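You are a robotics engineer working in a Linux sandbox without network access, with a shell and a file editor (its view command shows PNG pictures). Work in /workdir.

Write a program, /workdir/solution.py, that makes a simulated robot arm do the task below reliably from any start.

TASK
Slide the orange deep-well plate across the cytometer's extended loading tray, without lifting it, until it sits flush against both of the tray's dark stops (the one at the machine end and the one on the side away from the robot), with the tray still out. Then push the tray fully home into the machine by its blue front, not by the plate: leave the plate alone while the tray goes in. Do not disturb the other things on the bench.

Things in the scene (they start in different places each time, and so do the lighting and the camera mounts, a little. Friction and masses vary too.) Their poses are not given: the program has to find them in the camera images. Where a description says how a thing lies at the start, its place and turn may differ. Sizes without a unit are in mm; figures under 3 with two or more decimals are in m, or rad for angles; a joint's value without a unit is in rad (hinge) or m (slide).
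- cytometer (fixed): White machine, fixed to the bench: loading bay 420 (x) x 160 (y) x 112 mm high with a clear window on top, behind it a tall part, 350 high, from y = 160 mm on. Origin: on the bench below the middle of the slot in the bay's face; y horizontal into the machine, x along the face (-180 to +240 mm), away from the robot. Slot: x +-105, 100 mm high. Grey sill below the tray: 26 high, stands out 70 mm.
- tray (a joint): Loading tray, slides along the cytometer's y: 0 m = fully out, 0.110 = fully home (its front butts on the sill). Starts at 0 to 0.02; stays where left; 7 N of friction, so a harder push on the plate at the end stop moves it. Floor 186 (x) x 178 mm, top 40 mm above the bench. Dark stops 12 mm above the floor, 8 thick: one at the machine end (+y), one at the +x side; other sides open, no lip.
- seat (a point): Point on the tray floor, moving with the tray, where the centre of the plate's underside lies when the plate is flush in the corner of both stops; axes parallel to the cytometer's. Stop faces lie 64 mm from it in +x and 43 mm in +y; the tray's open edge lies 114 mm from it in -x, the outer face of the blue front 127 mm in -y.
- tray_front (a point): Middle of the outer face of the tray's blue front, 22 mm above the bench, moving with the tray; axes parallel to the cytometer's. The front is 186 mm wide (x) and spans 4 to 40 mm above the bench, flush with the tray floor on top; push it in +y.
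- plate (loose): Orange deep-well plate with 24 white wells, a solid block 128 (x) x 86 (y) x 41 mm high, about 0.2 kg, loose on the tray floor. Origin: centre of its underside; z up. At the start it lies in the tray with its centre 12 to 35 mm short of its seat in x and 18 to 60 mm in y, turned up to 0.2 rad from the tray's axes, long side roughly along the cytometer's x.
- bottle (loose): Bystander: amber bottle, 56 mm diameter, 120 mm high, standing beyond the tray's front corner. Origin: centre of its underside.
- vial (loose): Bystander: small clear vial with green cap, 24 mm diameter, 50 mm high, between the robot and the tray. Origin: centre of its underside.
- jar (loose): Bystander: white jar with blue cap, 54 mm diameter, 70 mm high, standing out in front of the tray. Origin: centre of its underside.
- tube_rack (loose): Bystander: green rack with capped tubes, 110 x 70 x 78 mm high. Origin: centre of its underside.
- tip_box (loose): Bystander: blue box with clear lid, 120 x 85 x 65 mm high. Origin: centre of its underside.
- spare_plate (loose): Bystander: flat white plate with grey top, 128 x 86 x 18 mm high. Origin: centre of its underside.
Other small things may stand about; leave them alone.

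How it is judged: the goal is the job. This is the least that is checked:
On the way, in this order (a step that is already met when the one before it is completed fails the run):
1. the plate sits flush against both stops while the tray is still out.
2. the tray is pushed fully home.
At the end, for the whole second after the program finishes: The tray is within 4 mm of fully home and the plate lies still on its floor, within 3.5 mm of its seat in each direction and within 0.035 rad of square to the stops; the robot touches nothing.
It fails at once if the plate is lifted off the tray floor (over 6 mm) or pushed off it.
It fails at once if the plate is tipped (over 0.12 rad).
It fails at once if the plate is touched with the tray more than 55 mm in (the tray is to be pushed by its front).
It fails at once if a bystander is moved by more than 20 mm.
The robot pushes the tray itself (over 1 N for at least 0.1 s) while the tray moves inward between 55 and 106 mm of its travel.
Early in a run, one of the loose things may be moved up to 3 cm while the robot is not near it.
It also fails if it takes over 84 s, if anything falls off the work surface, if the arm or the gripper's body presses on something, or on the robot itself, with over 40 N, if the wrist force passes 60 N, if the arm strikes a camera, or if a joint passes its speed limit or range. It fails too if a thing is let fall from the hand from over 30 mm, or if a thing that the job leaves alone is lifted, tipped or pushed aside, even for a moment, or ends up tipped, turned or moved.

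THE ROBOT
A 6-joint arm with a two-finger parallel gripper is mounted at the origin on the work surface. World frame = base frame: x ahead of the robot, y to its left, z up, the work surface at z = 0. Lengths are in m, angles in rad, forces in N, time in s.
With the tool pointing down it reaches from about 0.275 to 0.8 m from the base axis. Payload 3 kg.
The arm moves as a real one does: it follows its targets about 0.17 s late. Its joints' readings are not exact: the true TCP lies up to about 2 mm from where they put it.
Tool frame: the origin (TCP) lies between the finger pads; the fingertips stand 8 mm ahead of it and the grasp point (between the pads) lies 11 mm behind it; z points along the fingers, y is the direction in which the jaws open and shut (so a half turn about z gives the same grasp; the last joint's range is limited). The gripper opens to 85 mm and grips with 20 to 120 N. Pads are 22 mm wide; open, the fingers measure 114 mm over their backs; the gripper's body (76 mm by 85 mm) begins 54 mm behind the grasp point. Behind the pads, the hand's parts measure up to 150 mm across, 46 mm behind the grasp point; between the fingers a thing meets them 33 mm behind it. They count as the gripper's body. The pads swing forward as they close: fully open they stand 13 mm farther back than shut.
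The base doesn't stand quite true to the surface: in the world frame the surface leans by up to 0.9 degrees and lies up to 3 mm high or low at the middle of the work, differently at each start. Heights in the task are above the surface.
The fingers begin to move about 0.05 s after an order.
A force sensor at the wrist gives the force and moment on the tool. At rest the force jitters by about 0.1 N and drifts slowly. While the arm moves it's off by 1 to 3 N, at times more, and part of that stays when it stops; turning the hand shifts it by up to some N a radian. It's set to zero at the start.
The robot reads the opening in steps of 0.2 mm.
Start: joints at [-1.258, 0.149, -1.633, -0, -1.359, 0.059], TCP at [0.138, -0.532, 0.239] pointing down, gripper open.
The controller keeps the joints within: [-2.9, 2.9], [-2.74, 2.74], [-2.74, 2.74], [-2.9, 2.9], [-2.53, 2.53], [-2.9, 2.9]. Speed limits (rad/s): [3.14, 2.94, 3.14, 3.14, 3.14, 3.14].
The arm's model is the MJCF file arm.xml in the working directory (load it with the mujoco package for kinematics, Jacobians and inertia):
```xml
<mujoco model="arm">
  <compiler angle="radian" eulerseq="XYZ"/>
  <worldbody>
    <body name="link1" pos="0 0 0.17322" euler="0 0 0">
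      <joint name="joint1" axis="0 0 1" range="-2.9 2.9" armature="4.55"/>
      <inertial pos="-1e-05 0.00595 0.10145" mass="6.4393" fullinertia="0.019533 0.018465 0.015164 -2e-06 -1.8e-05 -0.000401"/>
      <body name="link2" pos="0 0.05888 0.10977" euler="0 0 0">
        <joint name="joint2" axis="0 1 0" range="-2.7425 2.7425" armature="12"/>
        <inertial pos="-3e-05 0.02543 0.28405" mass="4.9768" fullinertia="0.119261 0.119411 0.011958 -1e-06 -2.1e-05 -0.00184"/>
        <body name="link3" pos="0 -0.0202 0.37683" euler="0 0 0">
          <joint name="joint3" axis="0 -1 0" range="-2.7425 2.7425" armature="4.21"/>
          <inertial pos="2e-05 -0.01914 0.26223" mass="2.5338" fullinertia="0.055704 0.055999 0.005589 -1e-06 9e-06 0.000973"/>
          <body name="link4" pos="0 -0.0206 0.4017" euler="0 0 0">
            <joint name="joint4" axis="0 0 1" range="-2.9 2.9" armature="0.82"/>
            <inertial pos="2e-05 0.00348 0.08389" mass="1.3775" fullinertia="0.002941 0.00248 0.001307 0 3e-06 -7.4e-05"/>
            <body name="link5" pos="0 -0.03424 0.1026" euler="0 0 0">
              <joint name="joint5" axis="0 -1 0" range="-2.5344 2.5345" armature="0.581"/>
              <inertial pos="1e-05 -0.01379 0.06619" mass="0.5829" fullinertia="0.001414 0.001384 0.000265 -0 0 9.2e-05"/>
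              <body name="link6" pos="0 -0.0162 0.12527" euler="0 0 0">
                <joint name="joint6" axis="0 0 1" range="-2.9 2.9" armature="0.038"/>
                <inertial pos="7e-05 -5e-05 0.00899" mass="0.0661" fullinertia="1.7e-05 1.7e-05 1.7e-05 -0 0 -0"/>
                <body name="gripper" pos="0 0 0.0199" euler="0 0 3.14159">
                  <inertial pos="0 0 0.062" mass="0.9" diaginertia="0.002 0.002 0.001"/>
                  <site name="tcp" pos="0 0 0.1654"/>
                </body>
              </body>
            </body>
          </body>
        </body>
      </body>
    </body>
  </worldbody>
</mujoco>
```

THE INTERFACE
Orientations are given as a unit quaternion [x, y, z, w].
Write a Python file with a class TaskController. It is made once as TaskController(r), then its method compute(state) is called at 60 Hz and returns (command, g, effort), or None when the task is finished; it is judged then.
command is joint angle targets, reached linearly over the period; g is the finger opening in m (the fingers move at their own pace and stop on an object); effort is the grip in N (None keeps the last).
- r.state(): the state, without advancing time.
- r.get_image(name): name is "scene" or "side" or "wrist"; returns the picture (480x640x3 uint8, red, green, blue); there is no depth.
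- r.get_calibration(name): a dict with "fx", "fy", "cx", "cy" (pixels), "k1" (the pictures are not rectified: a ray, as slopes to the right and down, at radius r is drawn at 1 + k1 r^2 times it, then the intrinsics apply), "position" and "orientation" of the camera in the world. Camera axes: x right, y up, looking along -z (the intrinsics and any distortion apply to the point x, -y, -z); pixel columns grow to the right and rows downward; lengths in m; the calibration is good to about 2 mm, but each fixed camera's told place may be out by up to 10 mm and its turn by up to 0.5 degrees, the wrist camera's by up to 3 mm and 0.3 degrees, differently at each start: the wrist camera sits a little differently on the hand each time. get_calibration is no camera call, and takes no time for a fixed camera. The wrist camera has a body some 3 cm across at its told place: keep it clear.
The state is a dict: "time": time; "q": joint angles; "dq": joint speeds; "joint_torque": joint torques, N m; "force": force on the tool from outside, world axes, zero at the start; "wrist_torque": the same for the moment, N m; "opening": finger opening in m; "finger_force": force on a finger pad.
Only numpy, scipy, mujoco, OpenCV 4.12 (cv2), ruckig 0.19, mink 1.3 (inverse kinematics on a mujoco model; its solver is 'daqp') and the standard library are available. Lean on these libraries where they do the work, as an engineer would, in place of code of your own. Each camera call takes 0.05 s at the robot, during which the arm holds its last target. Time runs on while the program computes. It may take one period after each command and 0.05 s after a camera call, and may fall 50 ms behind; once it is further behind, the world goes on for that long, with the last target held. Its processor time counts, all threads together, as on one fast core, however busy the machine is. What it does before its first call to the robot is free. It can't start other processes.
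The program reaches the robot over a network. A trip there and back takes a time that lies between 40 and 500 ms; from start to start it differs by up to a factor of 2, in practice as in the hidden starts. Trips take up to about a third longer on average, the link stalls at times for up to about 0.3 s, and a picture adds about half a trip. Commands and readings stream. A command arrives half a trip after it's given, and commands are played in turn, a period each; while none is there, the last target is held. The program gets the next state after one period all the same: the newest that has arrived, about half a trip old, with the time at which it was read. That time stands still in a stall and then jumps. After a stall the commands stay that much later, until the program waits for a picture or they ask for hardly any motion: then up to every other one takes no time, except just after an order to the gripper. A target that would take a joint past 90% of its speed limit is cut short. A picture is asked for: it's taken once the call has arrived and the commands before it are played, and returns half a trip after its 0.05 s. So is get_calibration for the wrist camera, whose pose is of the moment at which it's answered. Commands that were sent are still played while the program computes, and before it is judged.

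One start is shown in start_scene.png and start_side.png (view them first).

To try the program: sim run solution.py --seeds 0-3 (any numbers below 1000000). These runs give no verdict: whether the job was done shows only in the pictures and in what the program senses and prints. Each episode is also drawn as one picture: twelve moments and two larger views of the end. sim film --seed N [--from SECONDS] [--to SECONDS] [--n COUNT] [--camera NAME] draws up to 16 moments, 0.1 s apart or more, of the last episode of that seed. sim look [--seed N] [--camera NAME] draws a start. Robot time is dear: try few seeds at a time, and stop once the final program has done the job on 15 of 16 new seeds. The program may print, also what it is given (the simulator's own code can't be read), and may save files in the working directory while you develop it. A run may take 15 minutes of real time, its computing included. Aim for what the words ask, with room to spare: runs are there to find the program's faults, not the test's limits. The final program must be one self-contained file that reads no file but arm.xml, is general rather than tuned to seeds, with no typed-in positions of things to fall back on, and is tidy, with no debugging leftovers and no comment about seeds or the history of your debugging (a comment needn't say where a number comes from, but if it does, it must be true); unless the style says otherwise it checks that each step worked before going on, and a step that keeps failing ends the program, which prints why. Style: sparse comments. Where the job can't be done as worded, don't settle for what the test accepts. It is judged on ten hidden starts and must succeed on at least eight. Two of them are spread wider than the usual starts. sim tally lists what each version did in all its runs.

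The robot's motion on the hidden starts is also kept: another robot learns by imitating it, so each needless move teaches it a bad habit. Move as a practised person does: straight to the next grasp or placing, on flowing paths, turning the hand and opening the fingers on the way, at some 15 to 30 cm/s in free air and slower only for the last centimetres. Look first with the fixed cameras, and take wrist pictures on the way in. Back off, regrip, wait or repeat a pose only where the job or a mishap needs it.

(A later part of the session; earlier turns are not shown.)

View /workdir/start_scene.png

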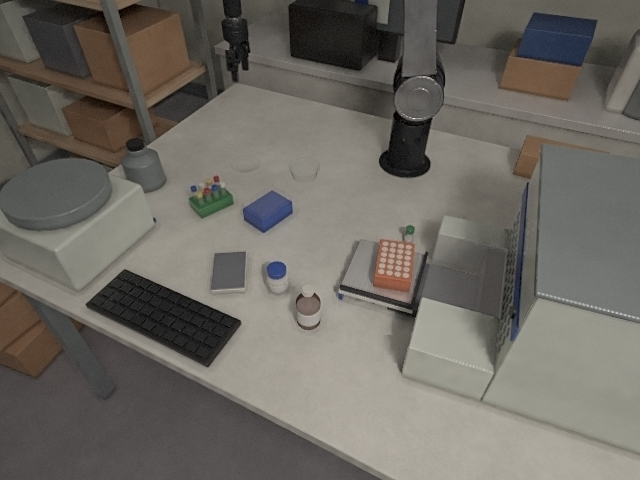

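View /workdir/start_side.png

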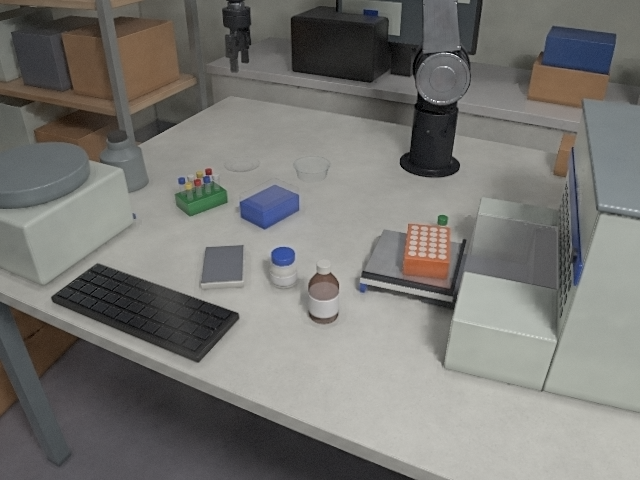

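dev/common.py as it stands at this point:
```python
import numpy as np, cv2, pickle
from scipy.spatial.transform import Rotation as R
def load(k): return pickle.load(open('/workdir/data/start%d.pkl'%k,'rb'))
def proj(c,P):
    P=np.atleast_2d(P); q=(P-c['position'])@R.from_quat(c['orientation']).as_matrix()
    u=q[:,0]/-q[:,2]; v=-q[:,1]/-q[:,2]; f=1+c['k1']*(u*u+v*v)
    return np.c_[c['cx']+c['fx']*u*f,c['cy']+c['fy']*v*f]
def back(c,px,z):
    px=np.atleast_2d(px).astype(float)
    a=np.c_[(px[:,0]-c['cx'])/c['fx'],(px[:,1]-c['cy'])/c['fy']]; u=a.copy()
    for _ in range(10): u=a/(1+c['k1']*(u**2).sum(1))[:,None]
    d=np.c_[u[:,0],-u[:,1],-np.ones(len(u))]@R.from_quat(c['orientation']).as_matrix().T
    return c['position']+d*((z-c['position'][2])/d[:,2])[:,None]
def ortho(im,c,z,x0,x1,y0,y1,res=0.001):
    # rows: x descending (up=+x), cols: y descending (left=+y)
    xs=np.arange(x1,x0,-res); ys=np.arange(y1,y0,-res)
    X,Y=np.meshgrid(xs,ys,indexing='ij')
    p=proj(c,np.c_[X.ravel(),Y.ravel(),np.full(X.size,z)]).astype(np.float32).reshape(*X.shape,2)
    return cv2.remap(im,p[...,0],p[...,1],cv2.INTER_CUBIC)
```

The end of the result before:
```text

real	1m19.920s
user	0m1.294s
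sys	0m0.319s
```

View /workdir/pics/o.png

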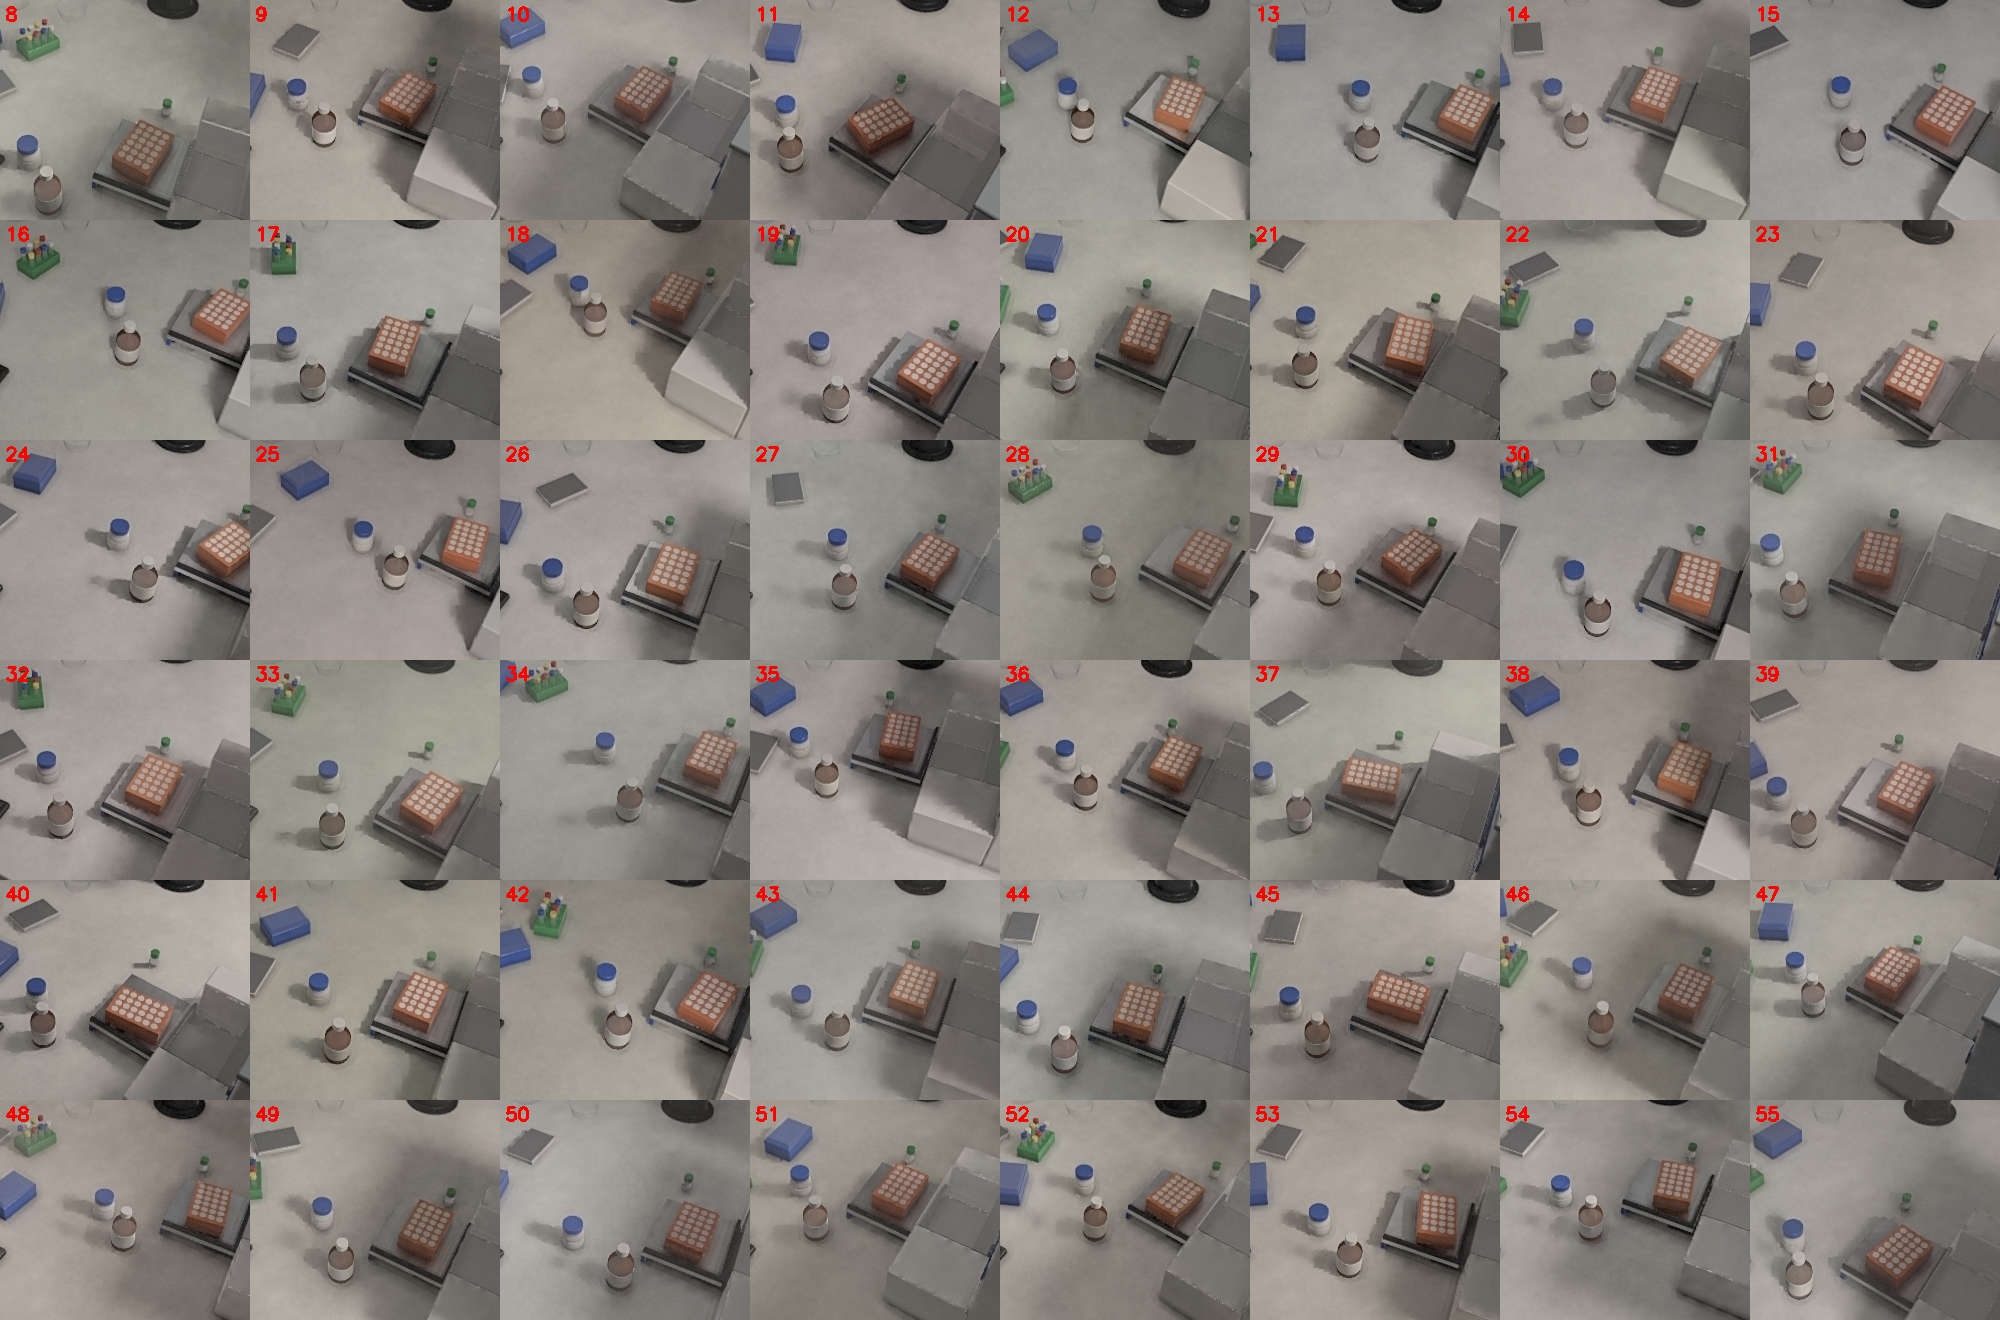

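```bash
cd /workdir/dev; python - <<'E'
from common import *
import mujoco
m=mujoco.MjModel.from_xml_path('../arm.xml'); D=mujoco.MjData(m)
d=load(0); D.qpos[:]=d['state']['q']; mujoco.mj_forward(m,D)
p=D.site_xpos[0]; Rm=D.site_xmat[0].reshape(3,3); print(p,Rm)
c=d['wrist_cal']; print(Rm.T@(c['position']-p)); print(Rm.T@R.from_quat(c['orientation']).as_matrix())
ims=[cv2.resize(np.hstack([load(k)['wrist'][320:440,70:190],load(k)['wrist'][320:440,430:550]]),None,fx=4,fy=4,interpolation=cv2.INTER_CUBIC) for k in range(8)]
cv2.imwrite('../pics/o.png',np.vstack([np.hstack(ims[i:i+2]) for i in range(0,8,2)])[...,::-1])
for z in (0.008,-0.005):
  for x in (-.011,.011):
    for y in (-.0427,.0427): print(x,y,z,proj(c,p+Rm@[x,y,z]))
E
cat > exp1.py <<'E'
import numpy as np, cv2, pickle, os, mujoco, mink, time
from scipy.spatial.transform import Rotation as R
exec(open('/workdir/dev/common.py').read())
DT=1/60
def rot(yaw): return np.array([[np.cos(yaw),np.sin(yaw),0],[np.sin(yaw),-np.cos(yaw),0],[0,0,-1]])
class TaskController:
    def __init__(s,r):
        s.r=r; s.m=mujoco.MjModel.from_xml_path('arm.xml'); s.D=mujoco.MjData(s.m)
        s.cfg=mink.Configuration(s.m); s.task=mink.FrameTask('tcp','site',1,1)
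        s.st=r.state(); s.cfg.update(s.st['q']); s.pose=s.fk(s.st['q']); s.g=.085
        s.log=[]; s.pics=[]; s.gen=s.run()
    def fk(s,q):
        s.D.qpos[:]=q; mujoco.mj_kinematics(s.m,s.D); M=s.D.site_xmat[0]
        return np.r_[s.D.site_xpos[0],np.arctan2(-M[3],-M[0])]
    def ik(s,p):
        s.task.set_target(mink.SE3.from_rotation_and_translation(mink.SO3.from_matrix(rot(p[3]+np.pi)),p[:3]))
        for _ in range(2): s.cfg.integrate_inplace(mink.solve_ik(s.cfg,[s.task],1,'daqp',1e-9),1)
        return s.cfg.q.copy()
    def glide(s,legs,T=.4,guard=None):
        pts=[s.pose]; 
        for p,v in legs:
            p=np.array(p,float); n=max(1,int(max(np.linalg.norm((p-pts[-1])[:3])/v,abs(p[3]-pts[-1][3])/1.2)/DT)); pts+=list(np.linspace(pts[-1],p,n+1)[1:])
        w=np.hanning(int(T/DT)+2)[1:-1]; w/=w.sum(); k=len(w)
        P=np.array([pts[0]]*(k-1)+pts+[pts[-1]]*(k-1))
        for p in np.stack([np.convolve(P[:,i],w,'valid') for i in range(4)],1):
            s.pose=p; yield
            if guard and guard(): return
    def hold(s,t):
        for _ in range(int(t/DT)): yield
    def pic(s,n='wrist'):
        a=s.r.state(); im=s.r.get_image(n); b=s.r.state(); s.pics.append(dict(n=n,im=im,cal=s.r.get_calibration(n),a=a,b=b,pose=s.pose.copy(),i=len(s.log))); return s.pics[-1]
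    def run(s):
        p=s.pic('side'); s.pic('scene'); s.pic('wrist')
        h=cv2.cvtColor(p['im'],cv2.COLOR_RGB2HSV); m=((h[...,0]<14)&(h[...,1]>90)).astype(np.uint8)
        N,l,st,ce=cv2.connectedComponentsWithStats(cv2.morphologyEx(m,cv2.MORPH_CLOSE,np.ones((9,9))))
        c=[(st[i,4],tuple(back(p['cal'],ce[i],0.06)[0])) for i in range(1,N)]
        c=np.array(max(x for x in c if .3<x[1][0]<.9 and abs(x[1][1])<.4)[1]); print(c,s.pose)
        yield from s.glide([([c[0]-.03,c[1]-.025,.22,1.0],.28)],.6); yield from s.hold(.4); s.pic()
        yield from s.glide([([c[0]-.035,c[1]-.025,.17,1.0],.2)]); yield from s.hold(.4); s.pic()
        yield from s.glide([([c[0]-.035,c[1]-.025,.125,1.0],.2)]); yield from s.hold(.4); s.pic()
        s.g=0
        yield from s.glide([([c[0],c[1],.11,1.57],.2)]); yield from s.hold(.6); s.pic()
        yield from s.glide([([c[0],c[1],.099,1.57],.05)]); yield from s.hold(.4)
        f0=s.st['force'].copy()
        yield from s.glide([([c[0],c[1],.075,1.57],.004)],.1,lambda:s.st['force'][2]-f0[2]>5)
        yield from s.hold(1.0)
        yield from s.glide([(s.pose+[0,0,.03,0],.1)])
        k=len([f for f in os.listdir('/workdir/data') if f.startswith('exp')])
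        pickle.dump((s.log,s.pics),open('/workdir/data/exp%d.pkl'%k,'wb'))
    def compute(s,st):
        s.st=st
        try: next(s.gen)
        except StopIteration: return None
        s.log.append((st,s.pose.copy(),s.fk(st['q'])))
        return s.ik(s.pose),s.g,40
E
```

View /workdir/pics/o.png

```text
[ 0.13806099 -0.53214406  0.23875473] [[ 2.51074124e-01 -9.67967832e-01 -2.48009814e-04]
 [-9.67967291e-01 -2.51074246e-01  1.02292711e-03]
 [-1.05242941e-03 -1.67651402e-05 -9.99999446e-01]]
[ 0.07630783  0.002087   -0.13320217]
[[ 1.87147838e-04  9.53792556e-01  3.00465848e-01]
 [ 9.99999837e-01 -1.62348742e-05 -5.71323185e-04]
 [-5.40045775e-04  3.00465906e-01 -9.53792403e-01]]
-0.011 -0.0427 0.008 [[179.84627484 367.16440769]]
-0.011 0.0427 0.008 [[443.09673445 367.33054918]]
0.011 -0.0427 0.008 [[173.28394802 305.43144682]]
0.011 0.0427 0.008 [[449.06925145 305.52556716]]
-0.011 -0.0427 -0.005 [[168.98150271 390.0549701 ]]
-0.011 0.0427 -0.005 [[452.99765864 390.28886315]]
0.011 -0.0427 -0.005 [[161.11546795 324.49529494]]
0.011 0.0427 -0.005 [[460.16062486 324.6402175 ]]
```

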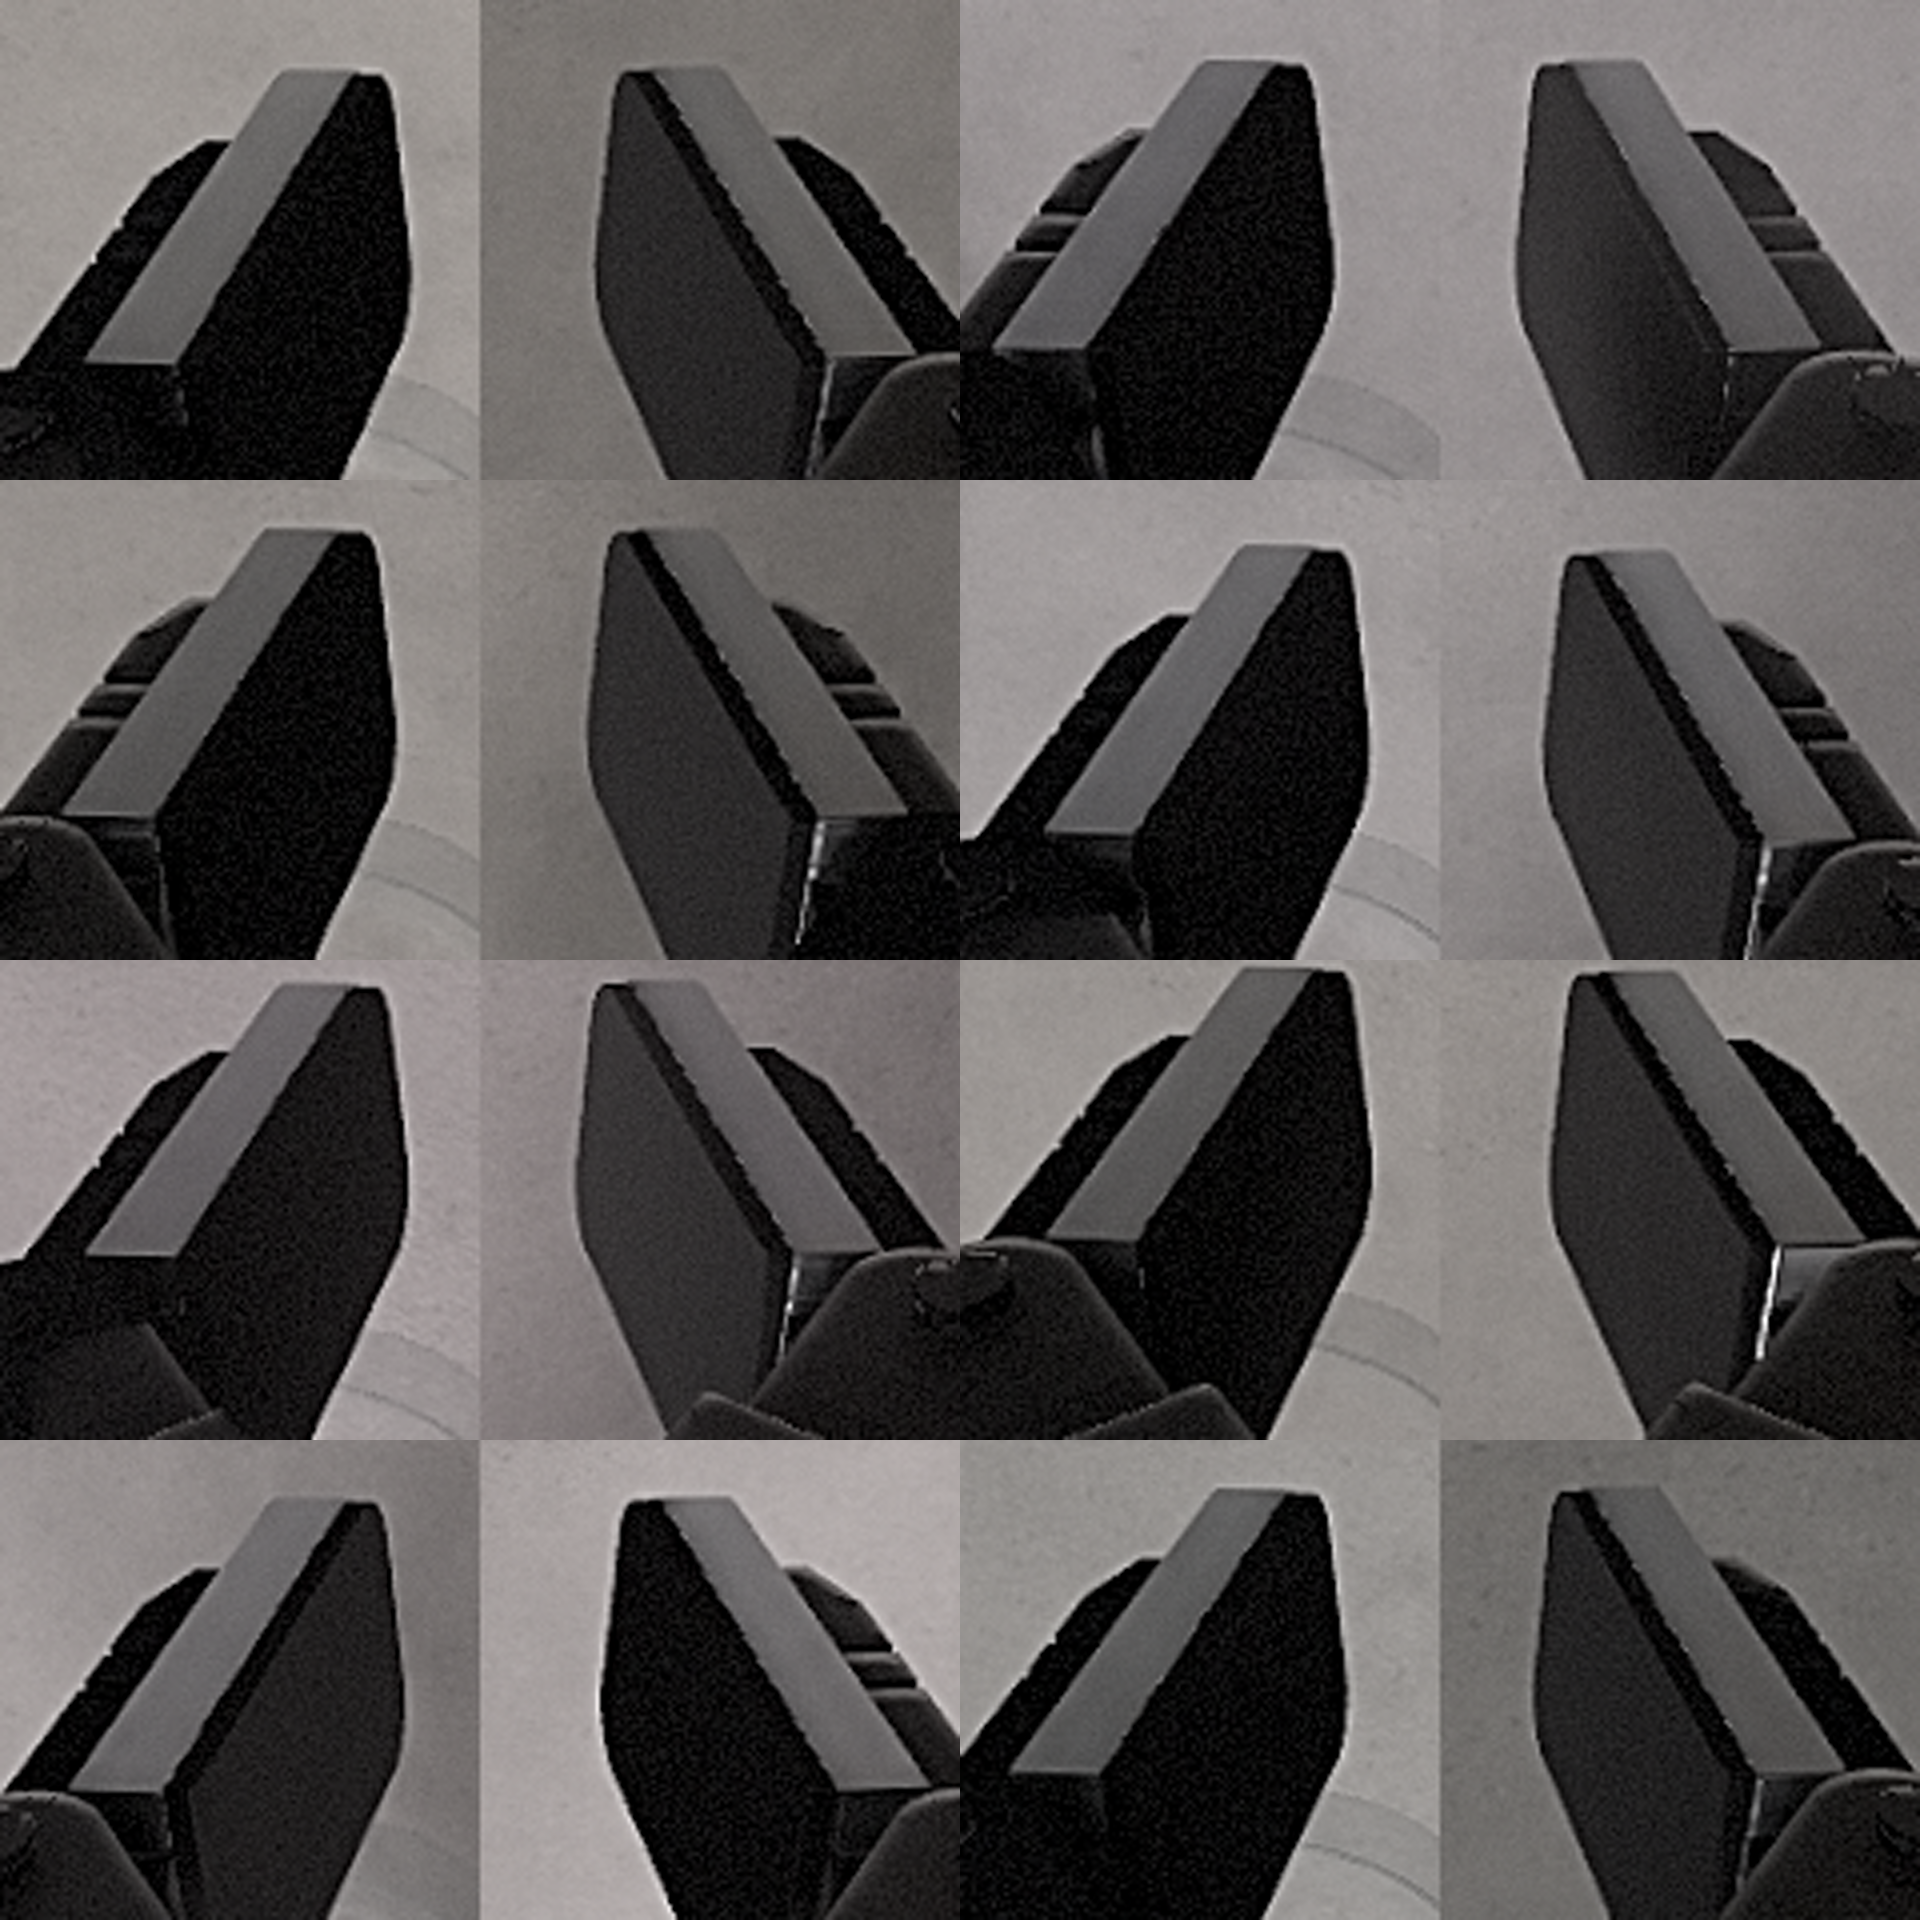

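```bash
cd /workdir; sed -i 's/np.arctan2(-M\[3\],-M\[0\])/np.arctan2(M[3],M[0])/; s/rot(p\[3\]+np.pi)/rot(p[3])/' dev/exp1.py; sim run dev/exp1.py --seeds 0-1; cd dev; python - <<'E'
from common import *
ims=[]
for k in (0,1):
    log,pics=pickle.load(open('../data/exp%d.pkl'%k,'rb'))
    ims+=[p['im'] for p in pics[3:]]
    for p in pics: print(p['n'],p['a']['time'],p['b']['time'])
cv2.imwrite('../pics/o.png',np.vstack([np.hstack(ims[i:i+3]) for i in (0,4)]+[np.hstack([ims[3],ims[7],ims[7]*0])])[...,::-1])
for st,c,a in log[-150::4]: print(round(st['time'],3),(c[2]*1000).round(2),(a[2]*1000).round(2),st['force'].round(1),st['opening'])
for st,c,a in log[:300:10]: print(round(st['time'],3),(c*1000).round(1),(a*1000).round(1),st['force'].round(1))
E
```

View /workdir/pics/o.png

```text
seed 0: ran (15.42 s)
  peaks (forces smoothed over 0.04 s; joint_speed as a share of its limit): {'wrist_N': 15.02, 'joint_speed': 0.34}
  printed:
    [0.52243531 0.21915718 0.06      ] [ 0.13806099 -0.53214406  0.23875473 -1.31700642]
seed 1: ran (16.54 s)
  peaks (forces smoothed over 0.04 s; joint_speed as a share of its limit): {'wrist_N': 14.08, 'joint_speed': 0.35}
  printed:
    [0.5710258  0.15688084 0.06      ] [ 0.13805191 -0.53214584  0.23875032 -1.31702609]
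seed 0 drawn, picture: /workdir/pics/film_10_0.png
seed 1 drawn, picture: /workdir/pics/film_10_1.png
2 run
side 0.0 0.1667
scene 0.1667 0.3833
wrist 0.3833 0.625
wrist 4.6583 4.875
wrist 6.0417 6.3
wrist 7.4417 7.6667
wrist 9.2583 9.45
side 0.0 0.15
scene 0.15 0.375
wrist 0.375 0.575
wrist 4.4583 4.6917
wrist 5.85 6.0583
wrist 7.1917 7.4083
wrist 8.9917 9.1917
12.633 89.97 91.17 [-5.   9.1  0.8] 0.0
12.7 89.7 90.91 [-5.1  9.1  0.9] 0.0
12.75 89.43 90.7 [-5.3  8.9  0.7] 0.0
12.833 89.17 90.37 [-5.   9.   0.5] 0.0
12.892 88.9 90.13 [-4.9  9.   0.4] 0.0
12.958 88.63 89.86 [-4.8  9.1  0.5] 0.0
13.025 88.37 89.6 [-5.   8.9  0.6] 0.0
13.1 88.1 89.3 [-4.9  9.   0.4] 0.0
13.167 87.83 89.04 [-5.   9.   0.6] 0.0
13.233 87.57 88.77 [-4.9  8.9  0.5] 0.0
13.292 87.3 88.53 [-4.9  9.1  0.4] 0.0
13.367 87.03 88.23 [-4.7  9.   0.6] 0.0
13.433 86.83 88.16 [-5.8  8.8  5.8] 0.0
13.5 86.83 88.15 [-6.   8.8  7.1] 0.0
13.558 86.83 88.13 [-6.1  8.8  9.6] 0.0
13.633 86.83 88.11 [-6.9  8.5 11.9] 0.0
13.692 86.83 88.1 [-8.6  8.  13.5] 0.0
13.767 86.83 88.09 [-8.6  8.  13.7] 0.0
13.833 86.83 88.1 [-8.6  7.9 13.9] 0.0
13.892 86.83 88.09 [-8.6  8.  13.8] 0.0
13.967 86.83 88.09 [-8.7  8.  13.8] 0.0
14.025 86.83 88.1 [-8.5  7.9 13.9] 0.0
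14.1 86.83 88.1 [-8.8  8.1 14. ] 0.0
14.167 86.83 88.09 [-8.6  8.  13.9] 0.0
14.233 86.83 88.09 [-8.6  8.  13.9] 0.0
14.3 86.83 88.09 [-8.6  8.  14. ] 0.0
14.35 86.83 88.1 [-8.6  8.  14. ] 0.0
14.408 86.83 88.09 [-8.7  8.1 13.8] 0.0
14.5 86.93 88.09 [-8.7  8.1 13.8] 0.0
14.558 87.8 88.09 [-8.6  8.1 13.9] 0.0
14.633 90.35 88.1 [-8.5  7.9 13.9] 0.0
14.692 94.95 88.1 [-8.6  7.9 13.8] 0.0
14.742 101.03 88.09 [-8.7  8.  14. ] 0.0
14.833 107.29 88.1 [-8.6  8.  13.9] 0.0
14.9 112.35 88.1 [-7.9  8.4 13.6] 0.0
14.958 115.42 88.21 [-3.1  9.1  1.2] -0.0
15.033 116.63 90.24 [-4.8  8.5 -0.6] 0.0
15.092 116.83 94.49 [-5.3  8.3 -0.1] 0.0
0.0 [  138.1  -532.1   238.8 -1317. ] [  138.1  -532.1   238.8 -1317. ] [0. 0. 0.]
0.85 [  139.1  -530.5   238.7 -1311.2] [  138.1  -532.1   238.8 -1317. ] [-0.   0.   0.1]
1.0 [  148.2  -515.5   238.3 -1258.9] [  138.1  -532.1   238.8 -1317. ] [-0.   0.   0.2]
1.192 [  168.5  -482.    237.3 -1142. ] [  139.6  -529.2   240.5 -1302.9] [-0.6 -0.5  0.2]
1.358 [  192.7  -442.1   236.2 -1003. ] [  152.1  -507.8   238.3 -1231. ] [0.3 0.1 0.3]
1.517 [ 216.9 -402.1  235.1 -863.4] [  171.6  -476.2   237.8 -1122.1] [ 0.8 -0.   0.3]
1.692 [ 241.2 -362.1  233.9 -723.8] [ 194.9 -438.1  237.2 -990.2] [1.  1.1 0. ]
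1.85 [ 265.5 -322.1  232.8 -584.2] [ 216.3 -403.8  236.1 -868.8] [1.9 2.1 1.5]
2.025 [ 289.8 -282.1  231.7 -444.7] [ 242.2 -363.2  235.1 -724.4] [ 1.8  2.5 -0.3]
2.183 [ 314.  -242.1  230.6 -305.1] [ 266.3 -326.2  234.1 -592.2] [ 2.5  3.7 -0.2]
2.358 [ 338.3 -202.1  229.4 -165.5] [ 291.9 -284.1  233.  -445.8] [1.9 4.  0.5]
2.525 [ 362.6 -162.1  228.3  -25.9] [ 316.5 -244.   232.  -306.2] [1.6 5.4 0.9]
2.683 [ 386.9 -122.1  227.2  113.7] [ 339.5 -205.8  231.  -173.5] [1.9 4.5 0.5]
2.85 [411.2 -82.1 226.  253.2] [ 361.1 -164.7  230.4  -33.6] [2.3 5.7 0.7]
3.025 [435.4 -42.1 224.9 392.8] [ 384.  -122.3  227.9  113.2] [1.7 6.1 0.1]
3.192 [459.7  -2.1 223.8 532.4] [408.5 -82.7 227.2 253.1] [ 1.5  6.9 -0.9]
3.358 [484.   37.9 222.7 672. ] [432.8 -43.  226.5 393. ] [-0.5  7.8 -0.1]
3.517 [508.2  77.8 221.5 811.3] [455.9  -5.3 225.8 525.9] [-1.3  8.2  0.3]
3.692 [529.3 112.6 220.5 932.7] [481.5  36.5 225.1 672.7] [-1.2  8.1 -0.8]
3.842 [539.6 129.5 220.1 991.9] [503.3  72.1 224.4 797.2] [-1.3  9.4 -0.1]
4.017 [ 541.   131.9  220.  1000. ] [525.7 108.  223.3 919.9] [-1.7 10.  -0.4]
4.183 [ 541.   131.9  220.  1000. ] [537.5 126.5 221.9 981. ] [-1.8  9.4  0.1]
4.358 [ 541.   131.9  220.  1000. ] [540.2 130.9 220.5 997. ] [-2.3  9.5 -0.1]
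4.85 [ 541.   131.9  219.8 1000. ] [541.  131.8 220.  999.8] [-2.2  9.2  0. ]
5.033 [ 539.9  131.9  208.8 1000. ] [ 541.   131.9  220.  1000. ] [-2.3  9.1  0.1]
5.2 [ 537.1  131.9  181.2 1000. ] [ 540.9  131.9  219.5 1000.1] [-2.2  9.3  0.4]
5.367 [ 536.   131.9  170.2 1000. ] [ 541.7  132.7  205.7 1000.9] [-2.   9.3  0.8]
5.533 [ 536.   131.9  170.  1000. ] [ 536.7  131.8  179.1 1002.1] [-1.7  9.4 -0.5]
5.7 [ 536.   131.9  170.  1000. ] [ 535.9  131.9  171.  1001.3] [-2.3  9.2 -0.1]
6.2 [ 536.   131.9  170.  1000. ] [ 536.1  131.9  170.  1000.1] [-2.4  9.3  0.3]
```

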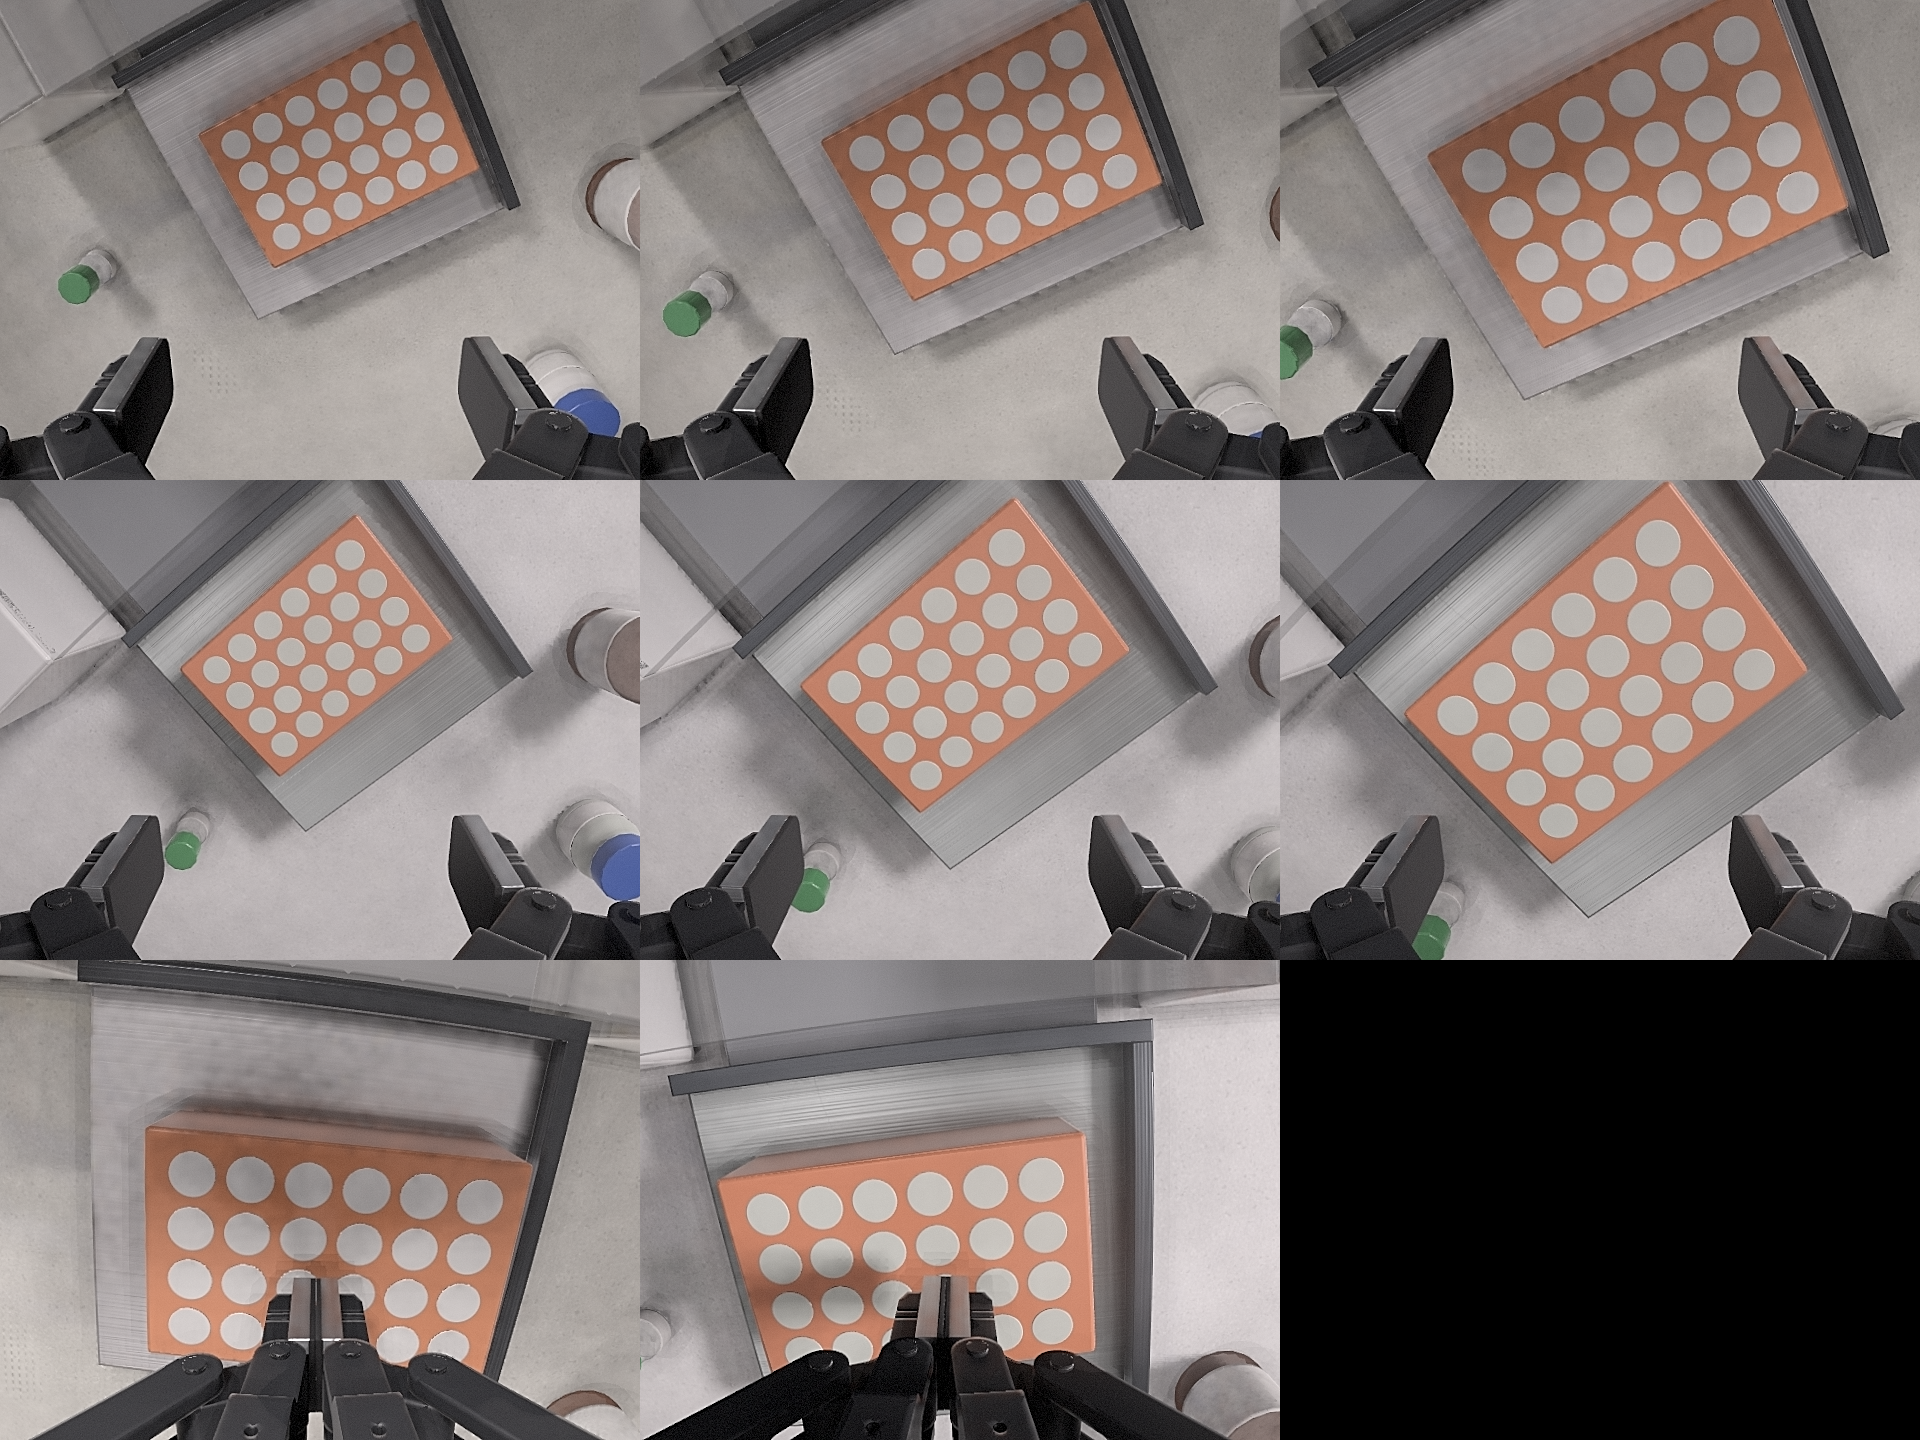

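```bash
cd /workdir/dev; cat > g1.py <<'E'
from common import *
from scipy.optimize import least_squares
out=[]
for k in (0,1):
    log,pics=pickle.load(open('../data/exp%d.pkl'%k,'rb'))
    print('contact z',[a[2] for st,c,a in log][-60], log[-60][0]['force'])
    for p in pics[3:6]:
        im=p['im'].astype(np.float32); c=p['cal']
        red=(im[...,0]-im[...,2])/(im.sum(2)+1)
        m=(red>0.09).astype(np.uint8)
        cs,h=cv2.findContours(m,cv2.RETR_CCOMP,cv2.CHAIN_APPROX_NONE)
        W=[]
        for cc,hh in zip(cs,h[0]):
            if hh[3]>=0 and cv2.contourArea(cc)>200:
                P=back(c,cc[:,0],0.081)[:,:2]; e=cv2.fitEllipse((P*1000).astype(np.float32)); W.append([*e[0],*e[1]])
        W=np.array(W); ctr=W[:,:2].mean(0); u,s,vt=np.linalg.svd(W[:,:2]-ctr); L=(W[:,:2]-ctr)@vt.T
        print(len(W),ctr,np.arctan(vt[0,1]/vt[0,0]),L.std(0)/[np.arange(6).std(),np.arange(4).std()],W[:,2:].mean(0))
        o=max(cs,key=cv2.contourArea); print('  ',cv2.minAreaRect((back(c,o[:,0],.081)[:,:2]*1000).astype(np.float32)))
    p=pics[3]; x,y=ctr/1000
    for z in (.052,.112): out.append(ortho(p['im'],p['cal'],z,x-.22,x+.16,y-.16,y+.2,.0004))
cv2.imwrite('../pics/o.png',np.vstack([np.hstack(out[:2]),np.hstack([o[:out[0].shape[0],:out[0].shape[1]] for o in out[2:]])])[...,::-1]) if out[0].shape==out[2].shape else cv2.imwrite('../pics/o.png',np.vstack([np.hstack([o[:950,:900] for o in out[i:i+2]]) for i in (0,2)])[...,::-1])
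E
python g1.py
```

View /workdir/pics/o.png

```text
contact z 0.0938982076566994 [ -7.96793957 -15.61963356  14.4891872 ]
24 [526.68310547 221.32654126] -0.09997182898060714 [19.34218035 19.31268069] [16.12023763 16.24457403]
   ((527.0293579101562, 221.93255615234375), (87.85028839111328, 130.54689025878906), 84.17335510253906)
24 [526.2498703  220.73596509] -0.10011689794570089 [19.4192794  19.37415639] [16.13055619 16.22498059]
   ((526.6451416015625, 221.3861846923828), (87.86380004882812, 130.58448791503906), 84.10745239257812)
24 [526.40746816 220.64243698] -0.09929748329637778 [19.55495002 19.50657351] [16.18899735 16.29258394]
   ((526.4993896484375, 221.24742126464844), (87.97792053222656, 130.3548126220703), 84.10771179199219)
contact z 0.08809365639779318 [-8.70761684  8.08259514 13.88298584]
24 [557.23597209 156.02278105] 0.12872761709898098 [18.92301652 18.91293808] [15.80757614 15.94480789]
   ((557.1184692382812, 156.24273681640625), (127.54989624023438, 85.1762924194336), 7.330255508422852)
24 [556.86568324 155.91139889] 0.12925421317601687 [18.90084439 18.89460812] [15.71826629 15.82917603]
   ((556.7860717773438, 156.250244140625), (126.94798278808594, 84.84901428222656), 7.276597499847412)
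24 [556.89325587 156.13954163] 0.129728584504635 [18.90197048 18.88694081] [15.64503888 15.76124867]
   ((556.8727416992188, 156.564208984375), (126.52825927734375, 84.56644439697266), 7.324524402618408)
```

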